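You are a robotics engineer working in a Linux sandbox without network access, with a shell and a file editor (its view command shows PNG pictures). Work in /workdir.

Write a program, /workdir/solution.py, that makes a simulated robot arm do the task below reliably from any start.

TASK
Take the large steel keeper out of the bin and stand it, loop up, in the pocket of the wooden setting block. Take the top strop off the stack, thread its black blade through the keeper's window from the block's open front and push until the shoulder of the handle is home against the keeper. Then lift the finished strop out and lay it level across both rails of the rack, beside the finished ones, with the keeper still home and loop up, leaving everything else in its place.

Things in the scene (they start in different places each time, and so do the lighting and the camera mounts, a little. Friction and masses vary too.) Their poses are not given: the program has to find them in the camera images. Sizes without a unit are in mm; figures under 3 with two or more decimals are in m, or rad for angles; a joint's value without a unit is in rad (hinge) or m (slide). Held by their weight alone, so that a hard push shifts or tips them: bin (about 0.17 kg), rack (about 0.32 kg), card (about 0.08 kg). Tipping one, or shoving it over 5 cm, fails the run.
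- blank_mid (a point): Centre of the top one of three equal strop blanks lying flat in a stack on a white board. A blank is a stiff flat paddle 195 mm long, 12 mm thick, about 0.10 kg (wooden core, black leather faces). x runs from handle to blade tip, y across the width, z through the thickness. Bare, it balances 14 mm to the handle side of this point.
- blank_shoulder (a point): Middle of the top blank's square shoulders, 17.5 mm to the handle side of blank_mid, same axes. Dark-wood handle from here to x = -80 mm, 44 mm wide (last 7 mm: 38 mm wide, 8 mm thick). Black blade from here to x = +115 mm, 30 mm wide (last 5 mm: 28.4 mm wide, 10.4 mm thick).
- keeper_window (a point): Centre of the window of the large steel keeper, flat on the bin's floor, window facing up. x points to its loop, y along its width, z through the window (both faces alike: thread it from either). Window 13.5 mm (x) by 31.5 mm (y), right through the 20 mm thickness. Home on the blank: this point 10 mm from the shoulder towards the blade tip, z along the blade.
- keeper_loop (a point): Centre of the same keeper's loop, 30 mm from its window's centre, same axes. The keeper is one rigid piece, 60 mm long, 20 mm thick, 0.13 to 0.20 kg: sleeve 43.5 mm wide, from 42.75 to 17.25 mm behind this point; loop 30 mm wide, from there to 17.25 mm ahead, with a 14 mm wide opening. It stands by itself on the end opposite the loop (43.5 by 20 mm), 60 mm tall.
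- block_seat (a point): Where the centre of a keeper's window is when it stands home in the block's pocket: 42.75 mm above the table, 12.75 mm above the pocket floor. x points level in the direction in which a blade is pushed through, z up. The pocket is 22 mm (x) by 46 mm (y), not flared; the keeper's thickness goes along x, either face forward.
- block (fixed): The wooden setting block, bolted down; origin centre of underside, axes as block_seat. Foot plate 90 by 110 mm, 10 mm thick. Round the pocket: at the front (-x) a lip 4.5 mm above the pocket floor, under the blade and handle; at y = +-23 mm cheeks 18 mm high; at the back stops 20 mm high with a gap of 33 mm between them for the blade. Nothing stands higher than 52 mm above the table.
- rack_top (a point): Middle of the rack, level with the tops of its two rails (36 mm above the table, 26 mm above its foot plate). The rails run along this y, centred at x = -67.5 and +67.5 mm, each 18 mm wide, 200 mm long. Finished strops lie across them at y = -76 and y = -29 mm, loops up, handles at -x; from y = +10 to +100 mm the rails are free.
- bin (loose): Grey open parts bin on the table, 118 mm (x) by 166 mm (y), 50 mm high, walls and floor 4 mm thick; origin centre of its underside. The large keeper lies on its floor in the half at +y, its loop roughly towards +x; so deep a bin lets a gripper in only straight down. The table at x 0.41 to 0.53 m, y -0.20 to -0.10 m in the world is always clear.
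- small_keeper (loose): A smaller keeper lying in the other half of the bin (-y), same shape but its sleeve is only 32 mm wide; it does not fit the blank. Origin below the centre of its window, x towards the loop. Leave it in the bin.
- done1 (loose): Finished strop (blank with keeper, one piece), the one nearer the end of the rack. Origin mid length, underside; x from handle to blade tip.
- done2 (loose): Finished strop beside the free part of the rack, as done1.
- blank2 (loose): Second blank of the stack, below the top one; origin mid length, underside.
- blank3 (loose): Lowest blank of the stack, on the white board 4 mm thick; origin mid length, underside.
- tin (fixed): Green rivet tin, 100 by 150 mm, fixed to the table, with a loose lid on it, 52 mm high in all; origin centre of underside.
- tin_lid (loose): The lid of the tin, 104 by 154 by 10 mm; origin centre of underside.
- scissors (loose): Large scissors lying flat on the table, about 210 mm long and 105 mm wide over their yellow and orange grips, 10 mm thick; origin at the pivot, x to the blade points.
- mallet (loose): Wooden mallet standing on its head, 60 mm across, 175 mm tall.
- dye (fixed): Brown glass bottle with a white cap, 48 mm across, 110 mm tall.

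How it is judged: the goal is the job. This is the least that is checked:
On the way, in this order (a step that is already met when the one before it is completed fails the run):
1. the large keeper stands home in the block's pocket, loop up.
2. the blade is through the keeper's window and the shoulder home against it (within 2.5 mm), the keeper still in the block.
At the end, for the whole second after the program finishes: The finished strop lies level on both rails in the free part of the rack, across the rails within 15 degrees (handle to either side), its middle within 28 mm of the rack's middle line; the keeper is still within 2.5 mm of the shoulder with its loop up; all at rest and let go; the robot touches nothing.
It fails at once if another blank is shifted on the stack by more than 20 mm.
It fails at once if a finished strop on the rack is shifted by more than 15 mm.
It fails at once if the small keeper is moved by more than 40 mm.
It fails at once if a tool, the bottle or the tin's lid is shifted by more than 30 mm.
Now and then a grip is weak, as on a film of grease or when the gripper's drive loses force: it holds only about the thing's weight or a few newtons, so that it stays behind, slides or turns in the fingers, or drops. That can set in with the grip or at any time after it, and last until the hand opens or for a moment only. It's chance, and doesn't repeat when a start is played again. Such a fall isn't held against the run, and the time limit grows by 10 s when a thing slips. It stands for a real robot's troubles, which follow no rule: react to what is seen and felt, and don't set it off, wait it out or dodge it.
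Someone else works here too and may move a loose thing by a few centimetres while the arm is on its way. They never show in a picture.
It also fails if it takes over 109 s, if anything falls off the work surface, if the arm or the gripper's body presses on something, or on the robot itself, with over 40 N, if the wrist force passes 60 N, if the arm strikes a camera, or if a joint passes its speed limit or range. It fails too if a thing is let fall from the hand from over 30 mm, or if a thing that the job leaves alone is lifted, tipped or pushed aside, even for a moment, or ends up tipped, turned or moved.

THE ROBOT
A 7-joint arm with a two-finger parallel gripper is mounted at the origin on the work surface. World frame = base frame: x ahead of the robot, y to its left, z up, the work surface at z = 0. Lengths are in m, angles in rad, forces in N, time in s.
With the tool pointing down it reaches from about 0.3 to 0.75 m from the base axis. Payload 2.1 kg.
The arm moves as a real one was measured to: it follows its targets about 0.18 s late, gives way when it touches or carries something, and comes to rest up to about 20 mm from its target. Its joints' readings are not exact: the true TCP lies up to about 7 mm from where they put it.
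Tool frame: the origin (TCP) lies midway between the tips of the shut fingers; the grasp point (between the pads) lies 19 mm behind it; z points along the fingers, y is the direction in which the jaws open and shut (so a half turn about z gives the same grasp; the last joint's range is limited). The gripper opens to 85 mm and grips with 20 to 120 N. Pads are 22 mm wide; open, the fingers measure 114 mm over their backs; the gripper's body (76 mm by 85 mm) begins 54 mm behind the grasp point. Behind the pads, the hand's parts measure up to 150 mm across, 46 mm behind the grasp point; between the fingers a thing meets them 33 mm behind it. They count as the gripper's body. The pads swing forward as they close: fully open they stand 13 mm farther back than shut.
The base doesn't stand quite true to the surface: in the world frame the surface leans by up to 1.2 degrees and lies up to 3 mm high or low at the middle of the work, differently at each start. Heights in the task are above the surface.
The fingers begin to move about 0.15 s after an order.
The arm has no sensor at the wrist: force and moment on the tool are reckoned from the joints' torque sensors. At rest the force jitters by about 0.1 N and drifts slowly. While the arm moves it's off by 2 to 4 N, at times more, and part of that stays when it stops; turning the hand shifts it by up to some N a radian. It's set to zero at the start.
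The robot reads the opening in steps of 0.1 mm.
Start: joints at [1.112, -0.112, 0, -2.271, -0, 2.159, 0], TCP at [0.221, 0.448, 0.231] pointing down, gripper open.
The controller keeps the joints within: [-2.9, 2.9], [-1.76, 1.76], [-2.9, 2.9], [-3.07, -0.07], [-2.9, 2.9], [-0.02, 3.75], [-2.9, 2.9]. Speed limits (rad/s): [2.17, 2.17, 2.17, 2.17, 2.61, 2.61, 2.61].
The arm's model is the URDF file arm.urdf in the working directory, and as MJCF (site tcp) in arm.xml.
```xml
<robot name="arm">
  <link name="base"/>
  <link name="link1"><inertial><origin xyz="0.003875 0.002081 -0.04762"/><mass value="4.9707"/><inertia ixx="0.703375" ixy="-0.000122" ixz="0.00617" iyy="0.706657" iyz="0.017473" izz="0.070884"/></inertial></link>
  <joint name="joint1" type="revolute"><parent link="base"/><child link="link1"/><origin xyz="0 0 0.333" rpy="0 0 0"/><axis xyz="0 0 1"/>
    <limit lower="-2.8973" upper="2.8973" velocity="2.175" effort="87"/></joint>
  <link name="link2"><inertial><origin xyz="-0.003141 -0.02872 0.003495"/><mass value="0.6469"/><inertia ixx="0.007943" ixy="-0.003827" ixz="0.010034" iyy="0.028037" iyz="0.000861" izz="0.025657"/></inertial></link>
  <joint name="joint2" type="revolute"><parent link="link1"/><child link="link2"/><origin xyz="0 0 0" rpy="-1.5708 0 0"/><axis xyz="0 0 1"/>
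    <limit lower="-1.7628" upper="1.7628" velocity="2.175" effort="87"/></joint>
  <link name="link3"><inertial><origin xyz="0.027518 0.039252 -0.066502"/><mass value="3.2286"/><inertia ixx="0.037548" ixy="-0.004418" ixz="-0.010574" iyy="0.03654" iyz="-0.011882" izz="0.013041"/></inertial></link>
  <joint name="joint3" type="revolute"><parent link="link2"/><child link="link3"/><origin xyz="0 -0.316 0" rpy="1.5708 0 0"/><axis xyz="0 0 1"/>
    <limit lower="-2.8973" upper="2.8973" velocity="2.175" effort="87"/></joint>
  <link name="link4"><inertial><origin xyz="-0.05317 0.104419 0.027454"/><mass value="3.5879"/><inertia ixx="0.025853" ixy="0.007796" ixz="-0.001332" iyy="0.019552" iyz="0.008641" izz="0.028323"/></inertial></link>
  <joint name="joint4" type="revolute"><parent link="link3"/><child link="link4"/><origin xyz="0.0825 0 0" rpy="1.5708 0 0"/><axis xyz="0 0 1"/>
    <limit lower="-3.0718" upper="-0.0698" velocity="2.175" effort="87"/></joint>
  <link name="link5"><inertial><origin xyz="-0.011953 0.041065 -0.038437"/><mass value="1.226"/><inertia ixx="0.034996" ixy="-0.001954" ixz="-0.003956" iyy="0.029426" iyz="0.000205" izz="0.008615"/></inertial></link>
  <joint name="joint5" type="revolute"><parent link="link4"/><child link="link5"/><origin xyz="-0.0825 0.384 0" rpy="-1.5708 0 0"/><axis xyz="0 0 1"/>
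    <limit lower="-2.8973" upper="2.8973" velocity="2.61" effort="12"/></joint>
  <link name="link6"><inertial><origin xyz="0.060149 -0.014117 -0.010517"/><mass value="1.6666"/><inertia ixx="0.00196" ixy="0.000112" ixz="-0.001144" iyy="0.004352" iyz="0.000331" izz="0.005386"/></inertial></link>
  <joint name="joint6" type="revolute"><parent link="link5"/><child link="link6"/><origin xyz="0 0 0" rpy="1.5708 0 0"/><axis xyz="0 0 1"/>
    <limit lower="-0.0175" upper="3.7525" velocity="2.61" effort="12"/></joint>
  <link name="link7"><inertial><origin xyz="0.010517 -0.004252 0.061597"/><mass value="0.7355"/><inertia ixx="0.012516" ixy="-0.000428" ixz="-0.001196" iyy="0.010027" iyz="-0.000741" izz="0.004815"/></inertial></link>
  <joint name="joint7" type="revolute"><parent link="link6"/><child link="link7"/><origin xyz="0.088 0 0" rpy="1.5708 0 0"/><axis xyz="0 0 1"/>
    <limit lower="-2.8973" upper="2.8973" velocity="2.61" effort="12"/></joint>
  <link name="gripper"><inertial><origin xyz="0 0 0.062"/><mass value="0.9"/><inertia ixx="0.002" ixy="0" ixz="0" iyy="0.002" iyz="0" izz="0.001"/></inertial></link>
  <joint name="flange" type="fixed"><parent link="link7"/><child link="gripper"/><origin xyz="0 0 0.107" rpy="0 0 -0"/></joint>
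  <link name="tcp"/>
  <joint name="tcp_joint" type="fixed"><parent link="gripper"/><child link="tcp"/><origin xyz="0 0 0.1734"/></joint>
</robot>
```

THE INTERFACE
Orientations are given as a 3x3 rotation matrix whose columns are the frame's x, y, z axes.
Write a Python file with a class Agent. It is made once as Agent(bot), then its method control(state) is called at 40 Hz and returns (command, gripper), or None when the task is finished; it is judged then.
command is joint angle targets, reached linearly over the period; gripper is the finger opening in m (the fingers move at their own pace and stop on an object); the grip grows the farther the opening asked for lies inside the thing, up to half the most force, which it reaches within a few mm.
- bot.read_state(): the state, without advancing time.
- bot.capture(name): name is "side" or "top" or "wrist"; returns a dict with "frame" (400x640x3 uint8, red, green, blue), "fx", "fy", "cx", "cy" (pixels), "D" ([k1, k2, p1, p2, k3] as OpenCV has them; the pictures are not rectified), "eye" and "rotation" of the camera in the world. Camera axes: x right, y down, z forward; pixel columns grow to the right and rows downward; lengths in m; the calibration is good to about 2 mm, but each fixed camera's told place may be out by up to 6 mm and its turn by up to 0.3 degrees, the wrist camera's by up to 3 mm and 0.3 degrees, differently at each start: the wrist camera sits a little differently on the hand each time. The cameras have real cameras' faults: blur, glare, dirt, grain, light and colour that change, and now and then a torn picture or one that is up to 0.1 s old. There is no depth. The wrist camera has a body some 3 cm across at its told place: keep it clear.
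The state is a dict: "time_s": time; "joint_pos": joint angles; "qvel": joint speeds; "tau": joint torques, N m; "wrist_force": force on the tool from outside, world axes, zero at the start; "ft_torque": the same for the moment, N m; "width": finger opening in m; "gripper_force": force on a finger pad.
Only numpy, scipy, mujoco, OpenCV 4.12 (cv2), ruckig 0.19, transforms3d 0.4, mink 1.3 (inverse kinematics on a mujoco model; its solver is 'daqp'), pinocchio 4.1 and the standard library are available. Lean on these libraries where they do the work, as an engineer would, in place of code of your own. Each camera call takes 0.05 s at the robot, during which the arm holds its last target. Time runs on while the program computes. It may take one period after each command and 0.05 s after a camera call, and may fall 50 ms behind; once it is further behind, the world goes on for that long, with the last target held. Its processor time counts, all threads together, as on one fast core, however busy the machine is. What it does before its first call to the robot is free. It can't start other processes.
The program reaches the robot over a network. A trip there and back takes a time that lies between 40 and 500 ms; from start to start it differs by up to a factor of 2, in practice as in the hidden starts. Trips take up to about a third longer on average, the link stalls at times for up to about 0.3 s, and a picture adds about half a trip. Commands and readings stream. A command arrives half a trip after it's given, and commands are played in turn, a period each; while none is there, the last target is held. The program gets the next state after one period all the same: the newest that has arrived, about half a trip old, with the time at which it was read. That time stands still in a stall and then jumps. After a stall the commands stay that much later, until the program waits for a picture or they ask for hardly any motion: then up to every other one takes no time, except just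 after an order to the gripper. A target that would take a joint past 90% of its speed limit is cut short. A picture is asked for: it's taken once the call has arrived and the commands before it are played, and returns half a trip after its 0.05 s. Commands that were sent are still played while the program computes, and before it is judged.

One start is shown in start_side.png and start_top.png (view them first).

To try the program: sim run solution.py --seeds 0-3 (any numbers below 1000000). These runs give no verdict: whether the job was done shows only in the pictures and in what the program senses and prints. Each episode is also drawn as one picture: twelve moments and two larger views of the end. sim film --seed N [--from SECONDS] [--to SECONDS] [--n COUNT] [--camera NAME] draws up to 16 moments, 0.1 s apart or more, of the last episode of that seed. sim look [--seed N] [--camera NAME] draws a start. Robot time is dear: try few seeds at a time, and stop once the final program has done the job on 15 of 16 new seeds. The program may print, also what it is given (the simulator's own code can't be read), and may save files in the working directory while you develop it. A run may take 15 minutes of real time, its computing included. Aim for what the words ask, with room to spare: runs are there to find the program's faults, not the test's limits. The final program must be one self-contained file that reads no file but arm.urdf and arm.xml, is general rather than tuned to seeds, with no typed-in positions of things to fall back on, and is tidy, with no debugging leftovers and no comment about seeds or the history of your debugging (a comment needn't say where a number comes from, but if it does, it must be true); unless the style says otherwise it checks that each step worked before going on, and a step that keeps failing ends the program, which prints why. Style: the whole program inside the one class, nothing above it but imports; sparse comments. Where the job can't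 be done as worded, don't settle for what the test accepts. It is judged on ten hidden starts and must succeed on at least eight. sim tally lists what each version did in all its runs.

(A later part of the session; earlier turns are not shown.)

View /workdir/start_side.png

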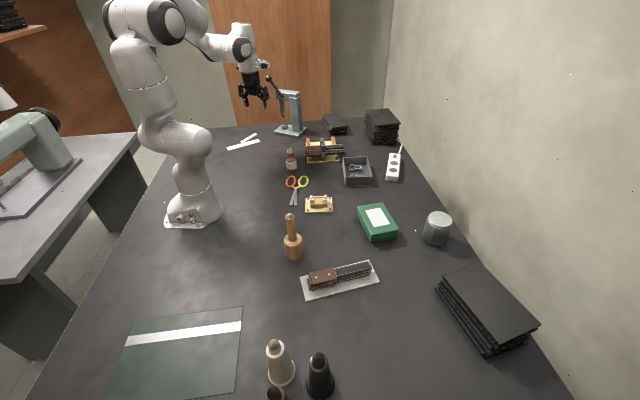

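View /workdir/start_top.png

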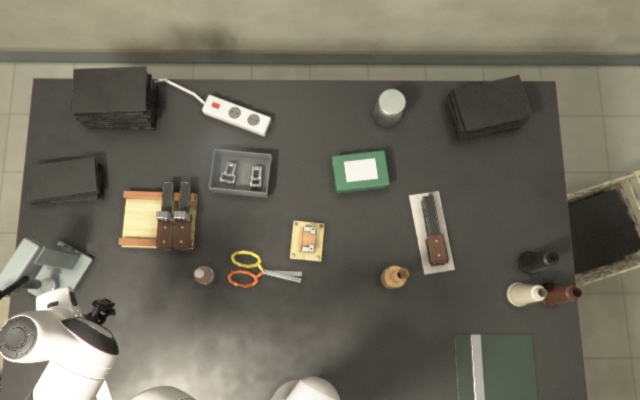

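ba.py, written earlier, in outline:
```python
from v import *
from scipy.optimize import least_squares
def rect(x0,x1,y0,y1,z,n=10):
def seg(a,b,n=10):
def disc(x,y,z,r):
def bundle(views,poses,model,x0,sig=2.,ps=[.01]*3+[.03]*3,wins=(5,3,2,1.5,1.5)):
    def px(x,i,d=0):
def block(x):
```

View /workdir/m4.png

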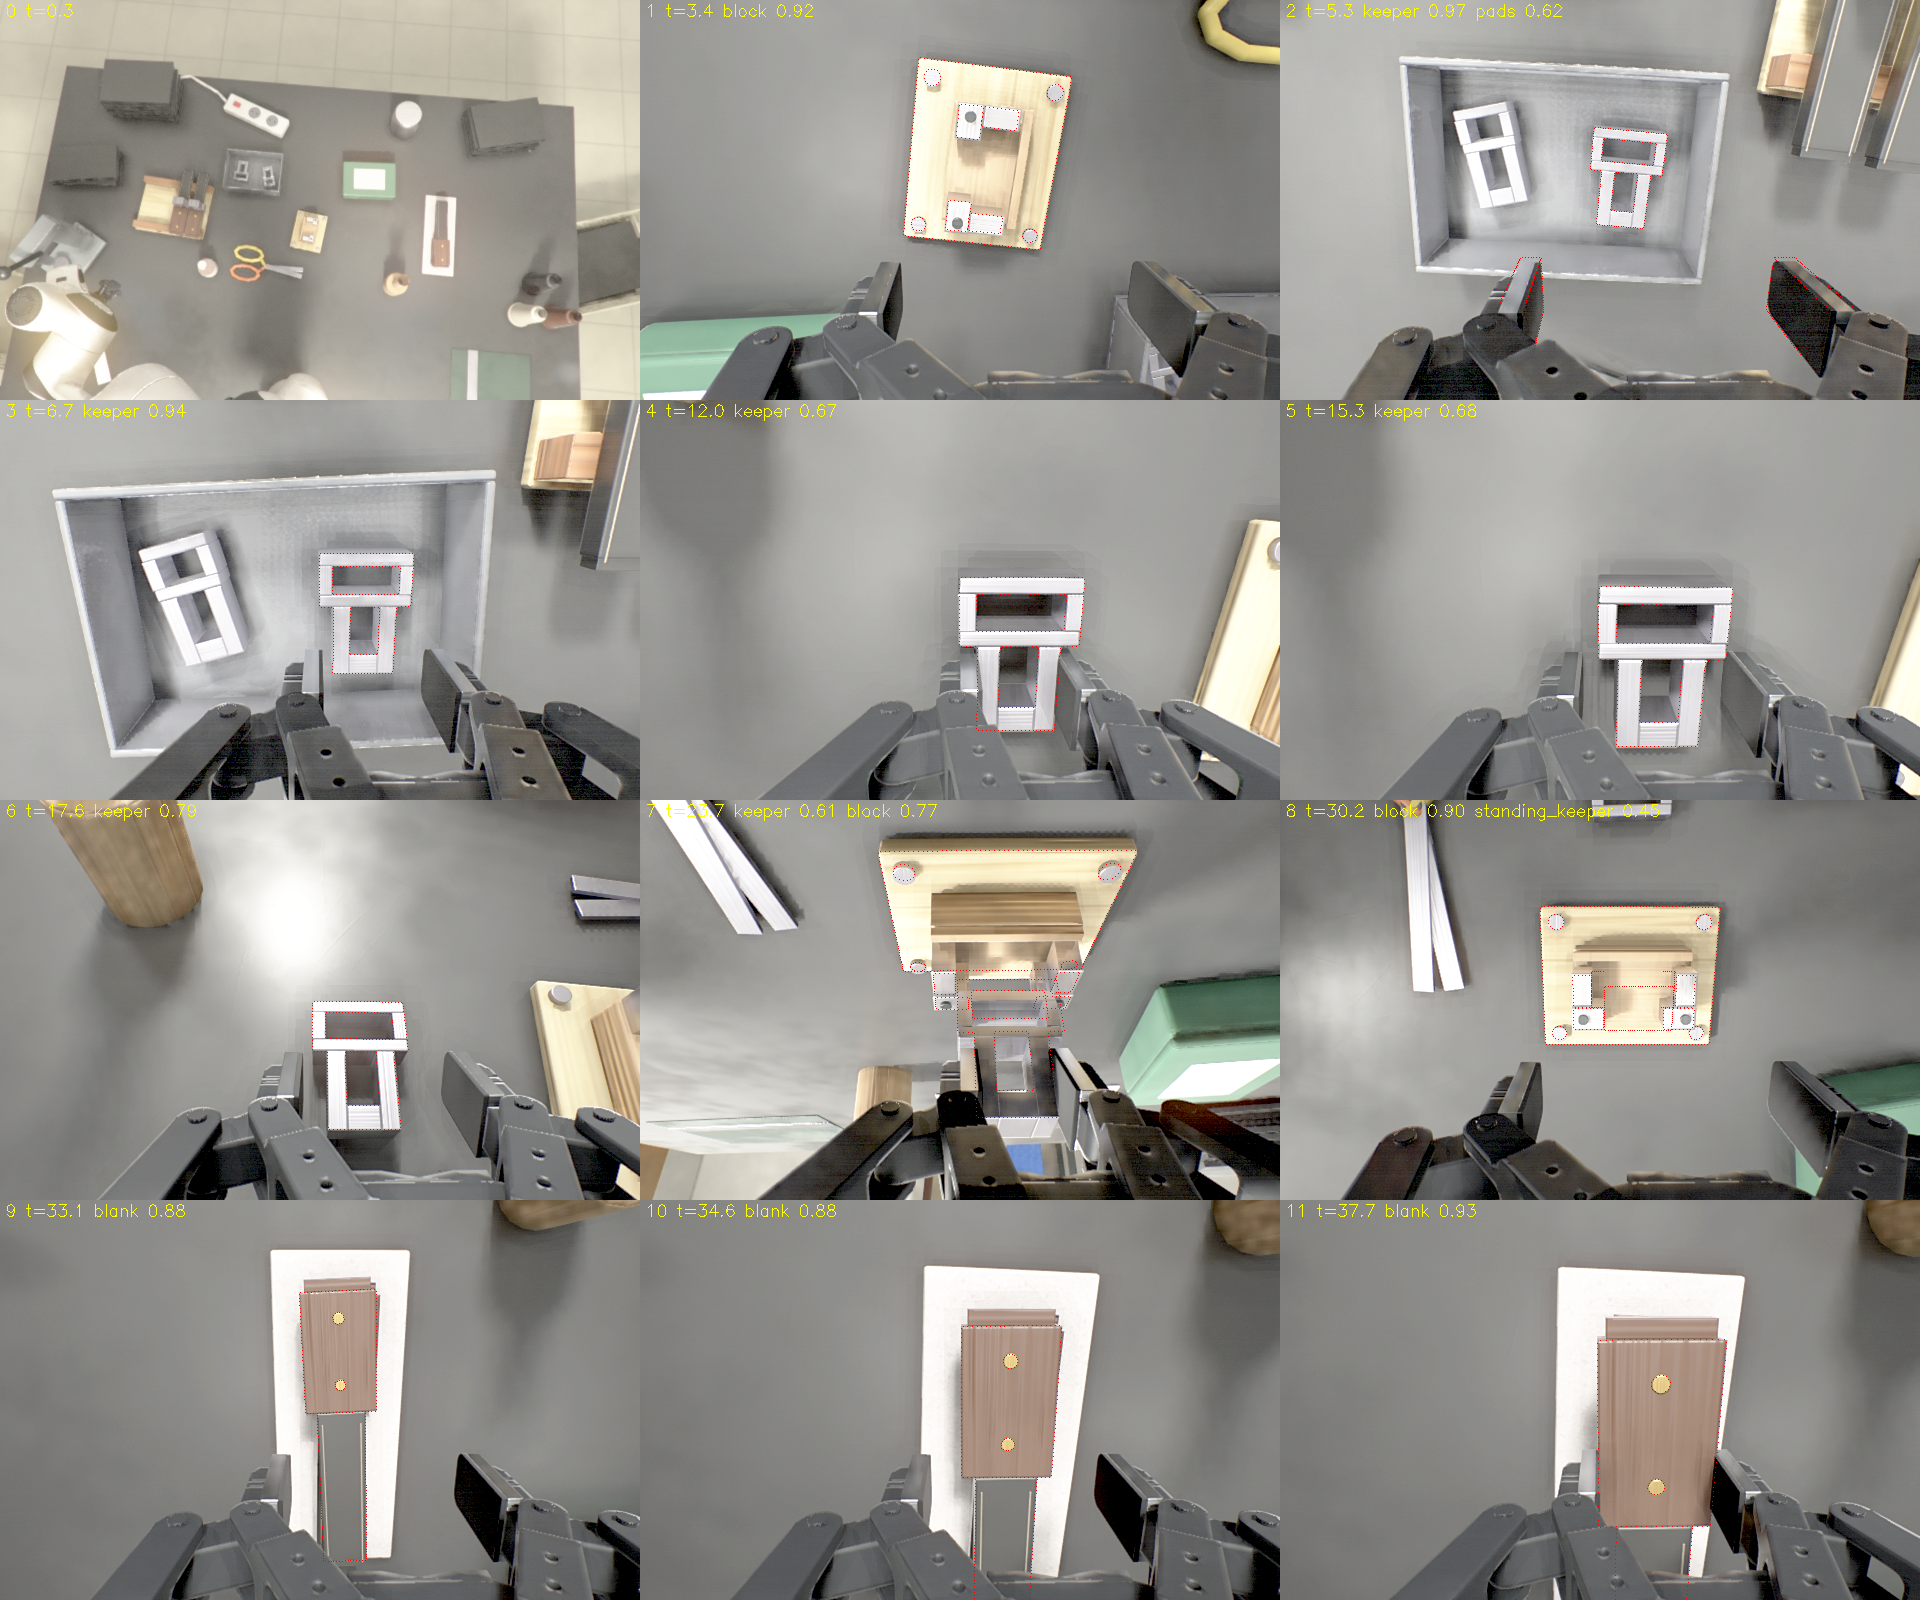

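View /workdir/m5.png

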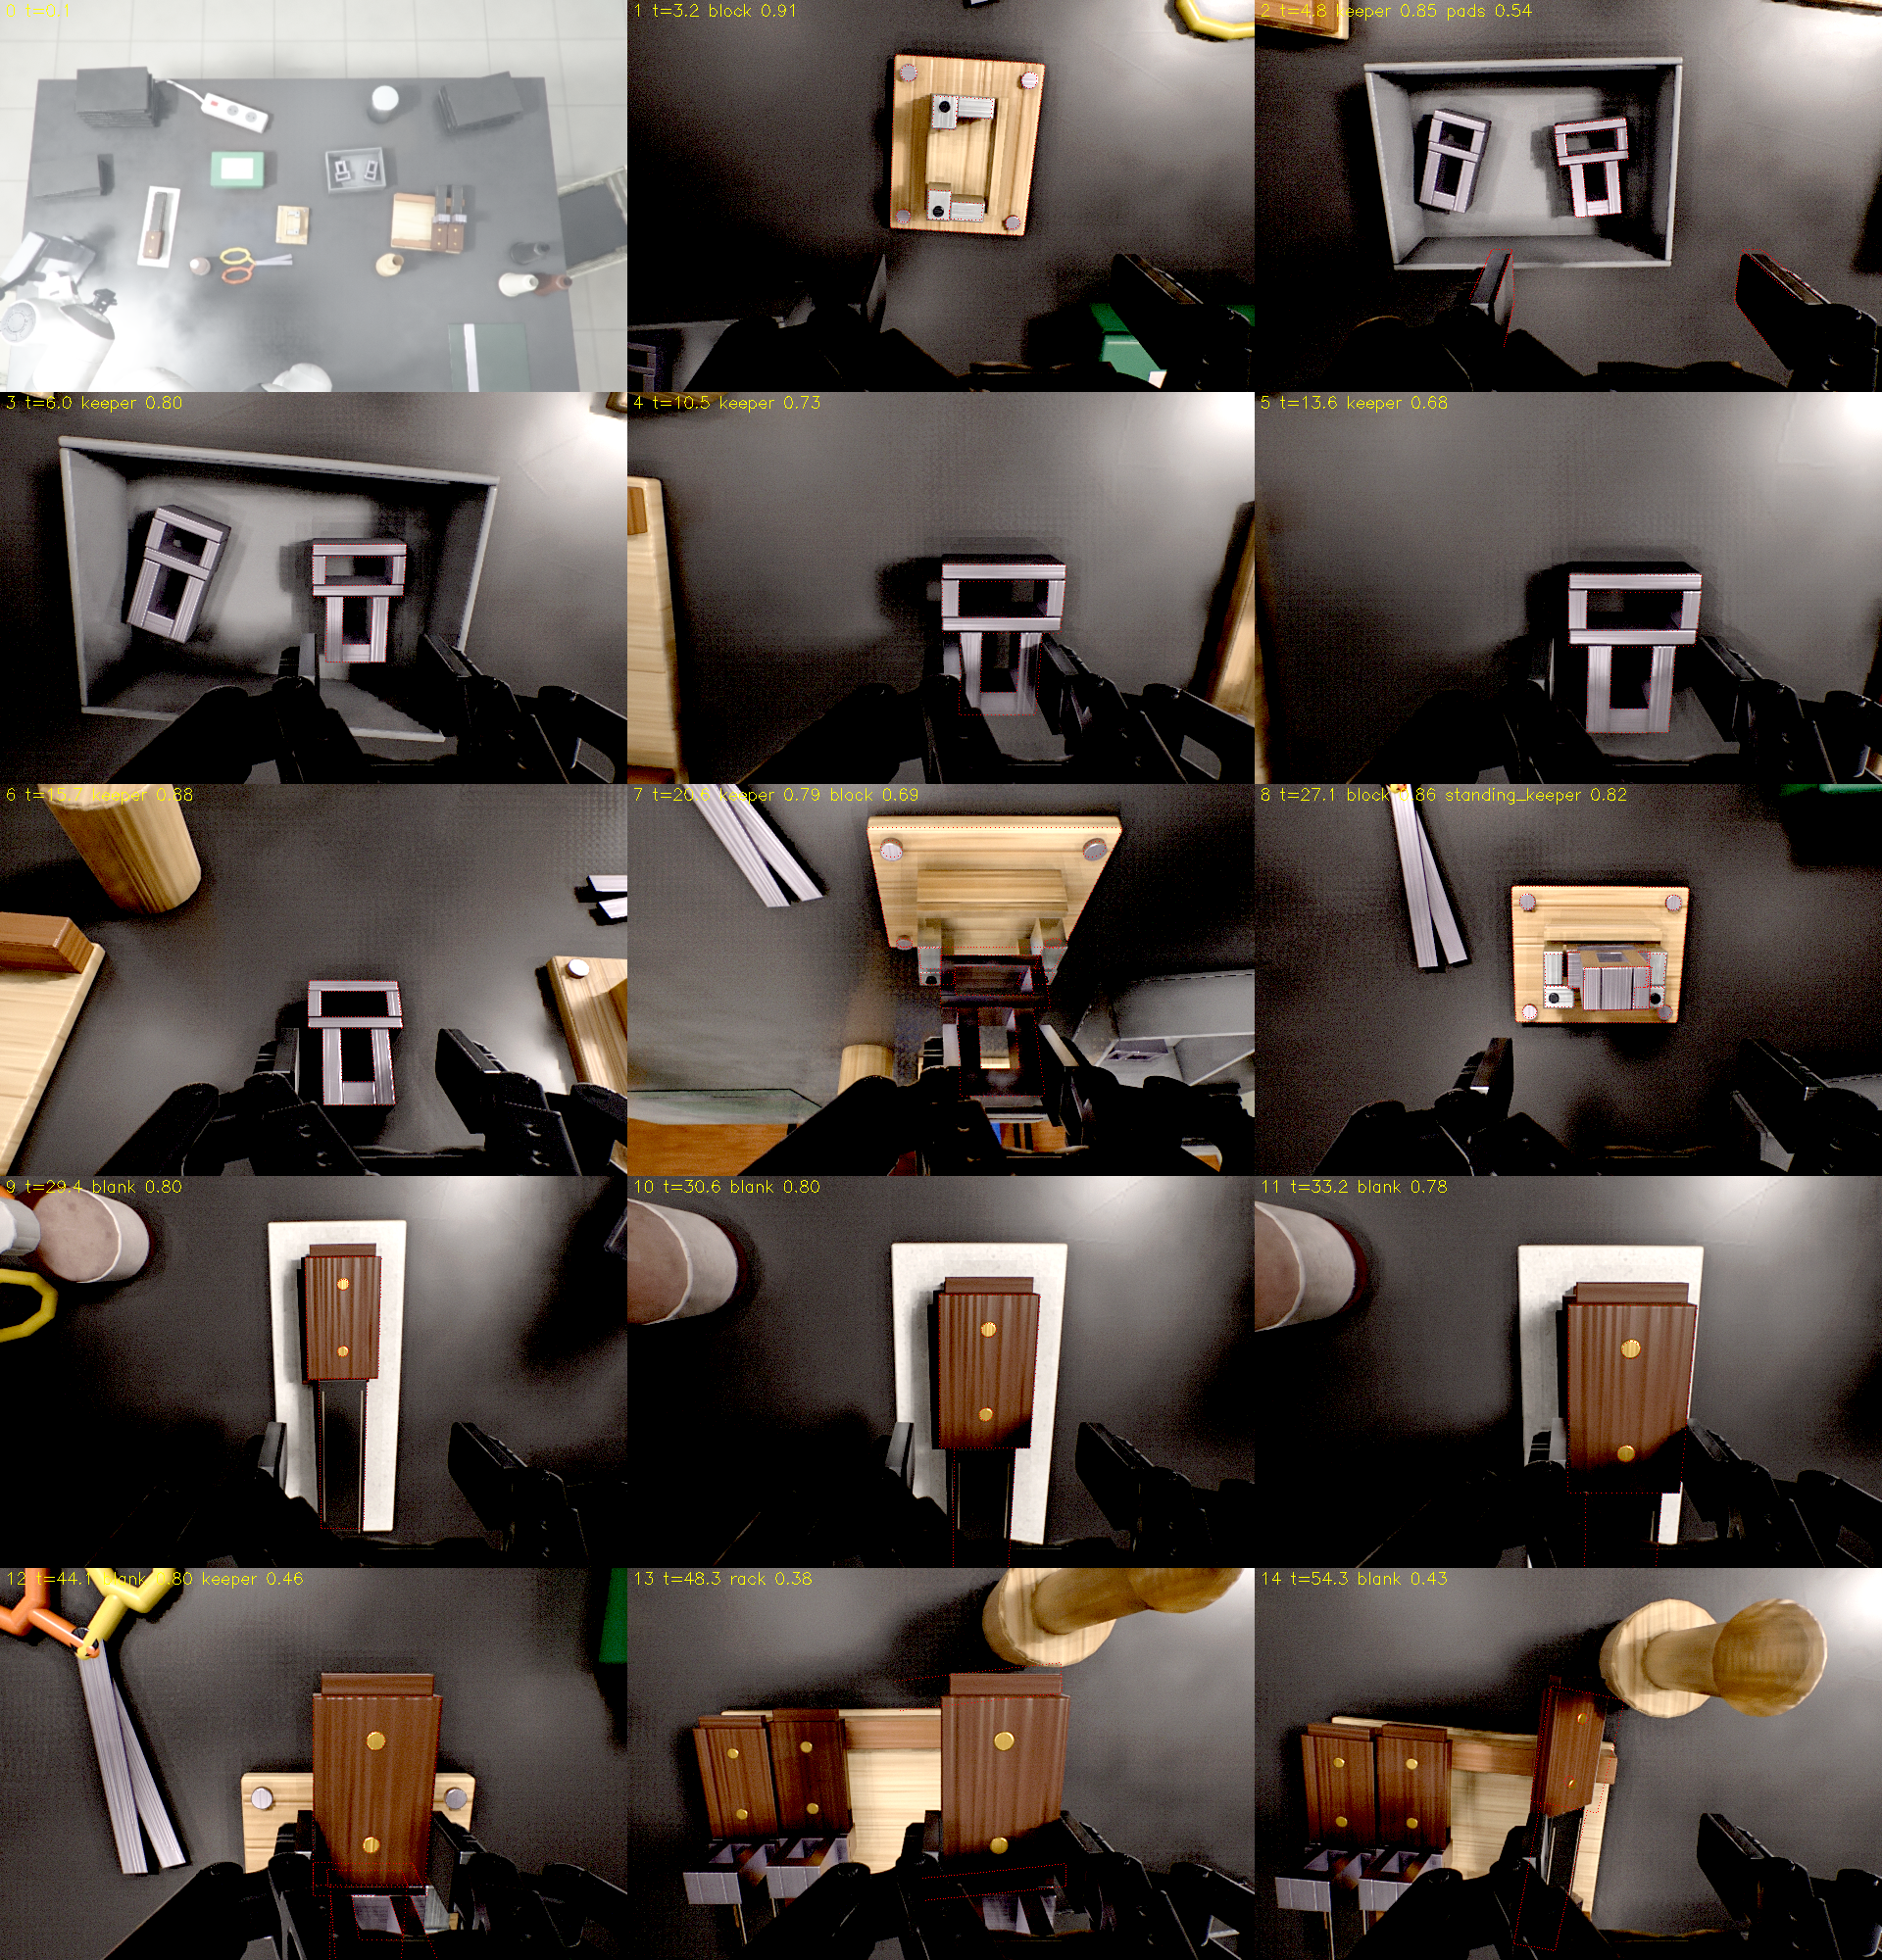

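```bash
cd /workdir; cat > t2.py <<'E'
from ba import *
D={s:pickle.load(open(f'd/s{s}.pkl','rb')) for s in (1,3,4,5,6)}
pn=[]
for s in (3,4,5,6):
    L=D[s][0];g=lambda k:np.array([x[0][k] for x in L]);t=g('time_s');w=g('width')*1e3
    pn+=[(str(s),[(t,g('gripper_force').clip(56,68)),(t,(62+5*np.where(w>35,w-42.2,w-28.5)).clip(56,68))])]
plot(pn,H=250)
def get(name,idx):
    vs=[];ps=[]
    for s,(L,V,Fi,N) in D.items():
        for j,n,g,r,*_ in Fi:
            if n==name and j in idx: v=mk(V[j]);v.pose=V[j]['pose'];vs.append(v);ps.append(r[0])
    return vs,ps
def keeper(x):
    a,e,b=x;o=rect(-6.75-a,6.75+a,-15.75-a,15.75+a,10)+rect(12.75-a,e+a,-7-a,7+a,10)+[seg((-12.75+a,-21,10),(-12.75+a,21,10),20),seg((47.25-a,-15,10),(47.25-a,15,10))]
    for s in(1,-1): o+=[seg((-12,s*(21.75-a),10),(12,s*(21.75-a),10)),seg((13,s*(15-a),10),(47,s*(15-a),10))]
    return o
import ba
ba.show=lambda T:show(T)[2:]
for idx in ((2,),(3,),(5,)): bundle(*get('keeper',idx),keeper,[0.1,37.25,0],ps=[.005]*3+[.005]*3,wins=(4,2,1.5))
def blk(x):
    pc,bx,by,bz,br,c0,co,s1,sx,sy,sr,cz,ins=x
    o=rect(pc-45,pc+45,-55,55,10,25)
    for s in (1,-1): o+=rect(c0,11-ins,(23+ins)*s,co*s,cz)+rect(11+ins,s1,(16.5+ins)*s,co*s,cz+2)+disc(pc+bx,by*s,bz,br)+disc(pc-bx,by*s,bz,br)+disc(sx,sy*s,52,sr)
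    return o
vs,ps=get('block',(1,));l,p=pickle.load(open('d/e1.pkl','rb'));vs+=[mk(p[9]),mk(p[10])];ps+=[A.pose(.4758,.0156,0,-1.423),A.pose(.473,.0107,0,-1.423)]
a,b=get('block',(7,));vs+=a[:3];ps+=b[:3];a,b=get('block',(8,));vs+=a[2:3];ps+=b[2:3]
bundle(vs,ps,blk,[3.5,36,45,13,4.7,-7,33,23,17.5,27.5,3.2,49,0],wins=(3,2,1.5))
bundle(*get('blank',(10,11)),blank,[-57.5,-17.5,3.3],ps=[.005]*3+[.002,.002,.01],wins=(3,2,1.5))
E
python t2.py
```

View /workdir/m.png

```text
[ 0.24 37.05 -0.  ] 0.2584999529743999
[14.27  0.09 -0.01 -0.11]
[17.64 -3.24 -0.05 -0.07]
[14.59 -1.78 -0.08 -0.14]
[11.98  9.58  0.18 -0.05]
[19.5  12.55 -0.46 -0.19]
[ 0.28 36.98  0.  ] 0.30284098508502877
[14.05  0.14  0.06 -0.3 ]
[16.68 -3.08 -0.32 -0.37]
[16.63 -1.72 -0.44 -0.28]
[13.59  9.74  0.01 -0.13]
[17.19 12.66 -0.53 -0.31]
[ 0.27 36.66  0.  ] 0.3945603595746965
[12.23 -1.47 -0.58 -0.2 ]
[ 8.53  0.01 -0.57 -0.76]
[14.44 -0.64 -0.97 -0.67]
[ 9.14  0.26 -0.31 -0.18]
[13.39 -0.32 -1.14 -0.16]
[ 3.83 36.1  45.13 15.01  4.85 -7.63 33.69 23.36 17.54 28.13  3.1  48.59  0.56] 0.34951749101911495
[  0.21 -81.66  -0.35  -0.76]
[ -1.91 -88.06  -0.44   1.38]
[  1.21 -96.54  -1.    -0.15]
[ -1.15 -93.22   0.53   0.09]
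[  4.41 -91.48  -0.51  -0.26]
[ -0.26 -81.56  -0.63  -0.32]
[  0.85 -81.7   -0.25  -0.45]
[  2.93 -81.72  -0.54  -0.73]
[ -1.84 -88.22  -0.4    1.03]
[  4.86 -96.64  -1.45  -0.57]
[  3.26 -96.5   -0.78  -0.07]
[-57.92 -17.76   3.16] 0.29914724374948914
[36.93  2.33  0.51 -0.34]
[62.89  2.76  0.46 -0.06]
[29.57  1.94  0.09 -0.08]
[57.13  2.81  0.92 -0.  ]
[40.34  2.57  0.43 -0.1 ]
[66.18  2.9   0.23 -0.03]
[40.87 -5.63 -0.39  0.4 ]
[67.92 -5.84 -0.56  0.01]
[41.34  8.15 -0.77  0.09]
[65.71  7.76 -0.01 -0.13]
```

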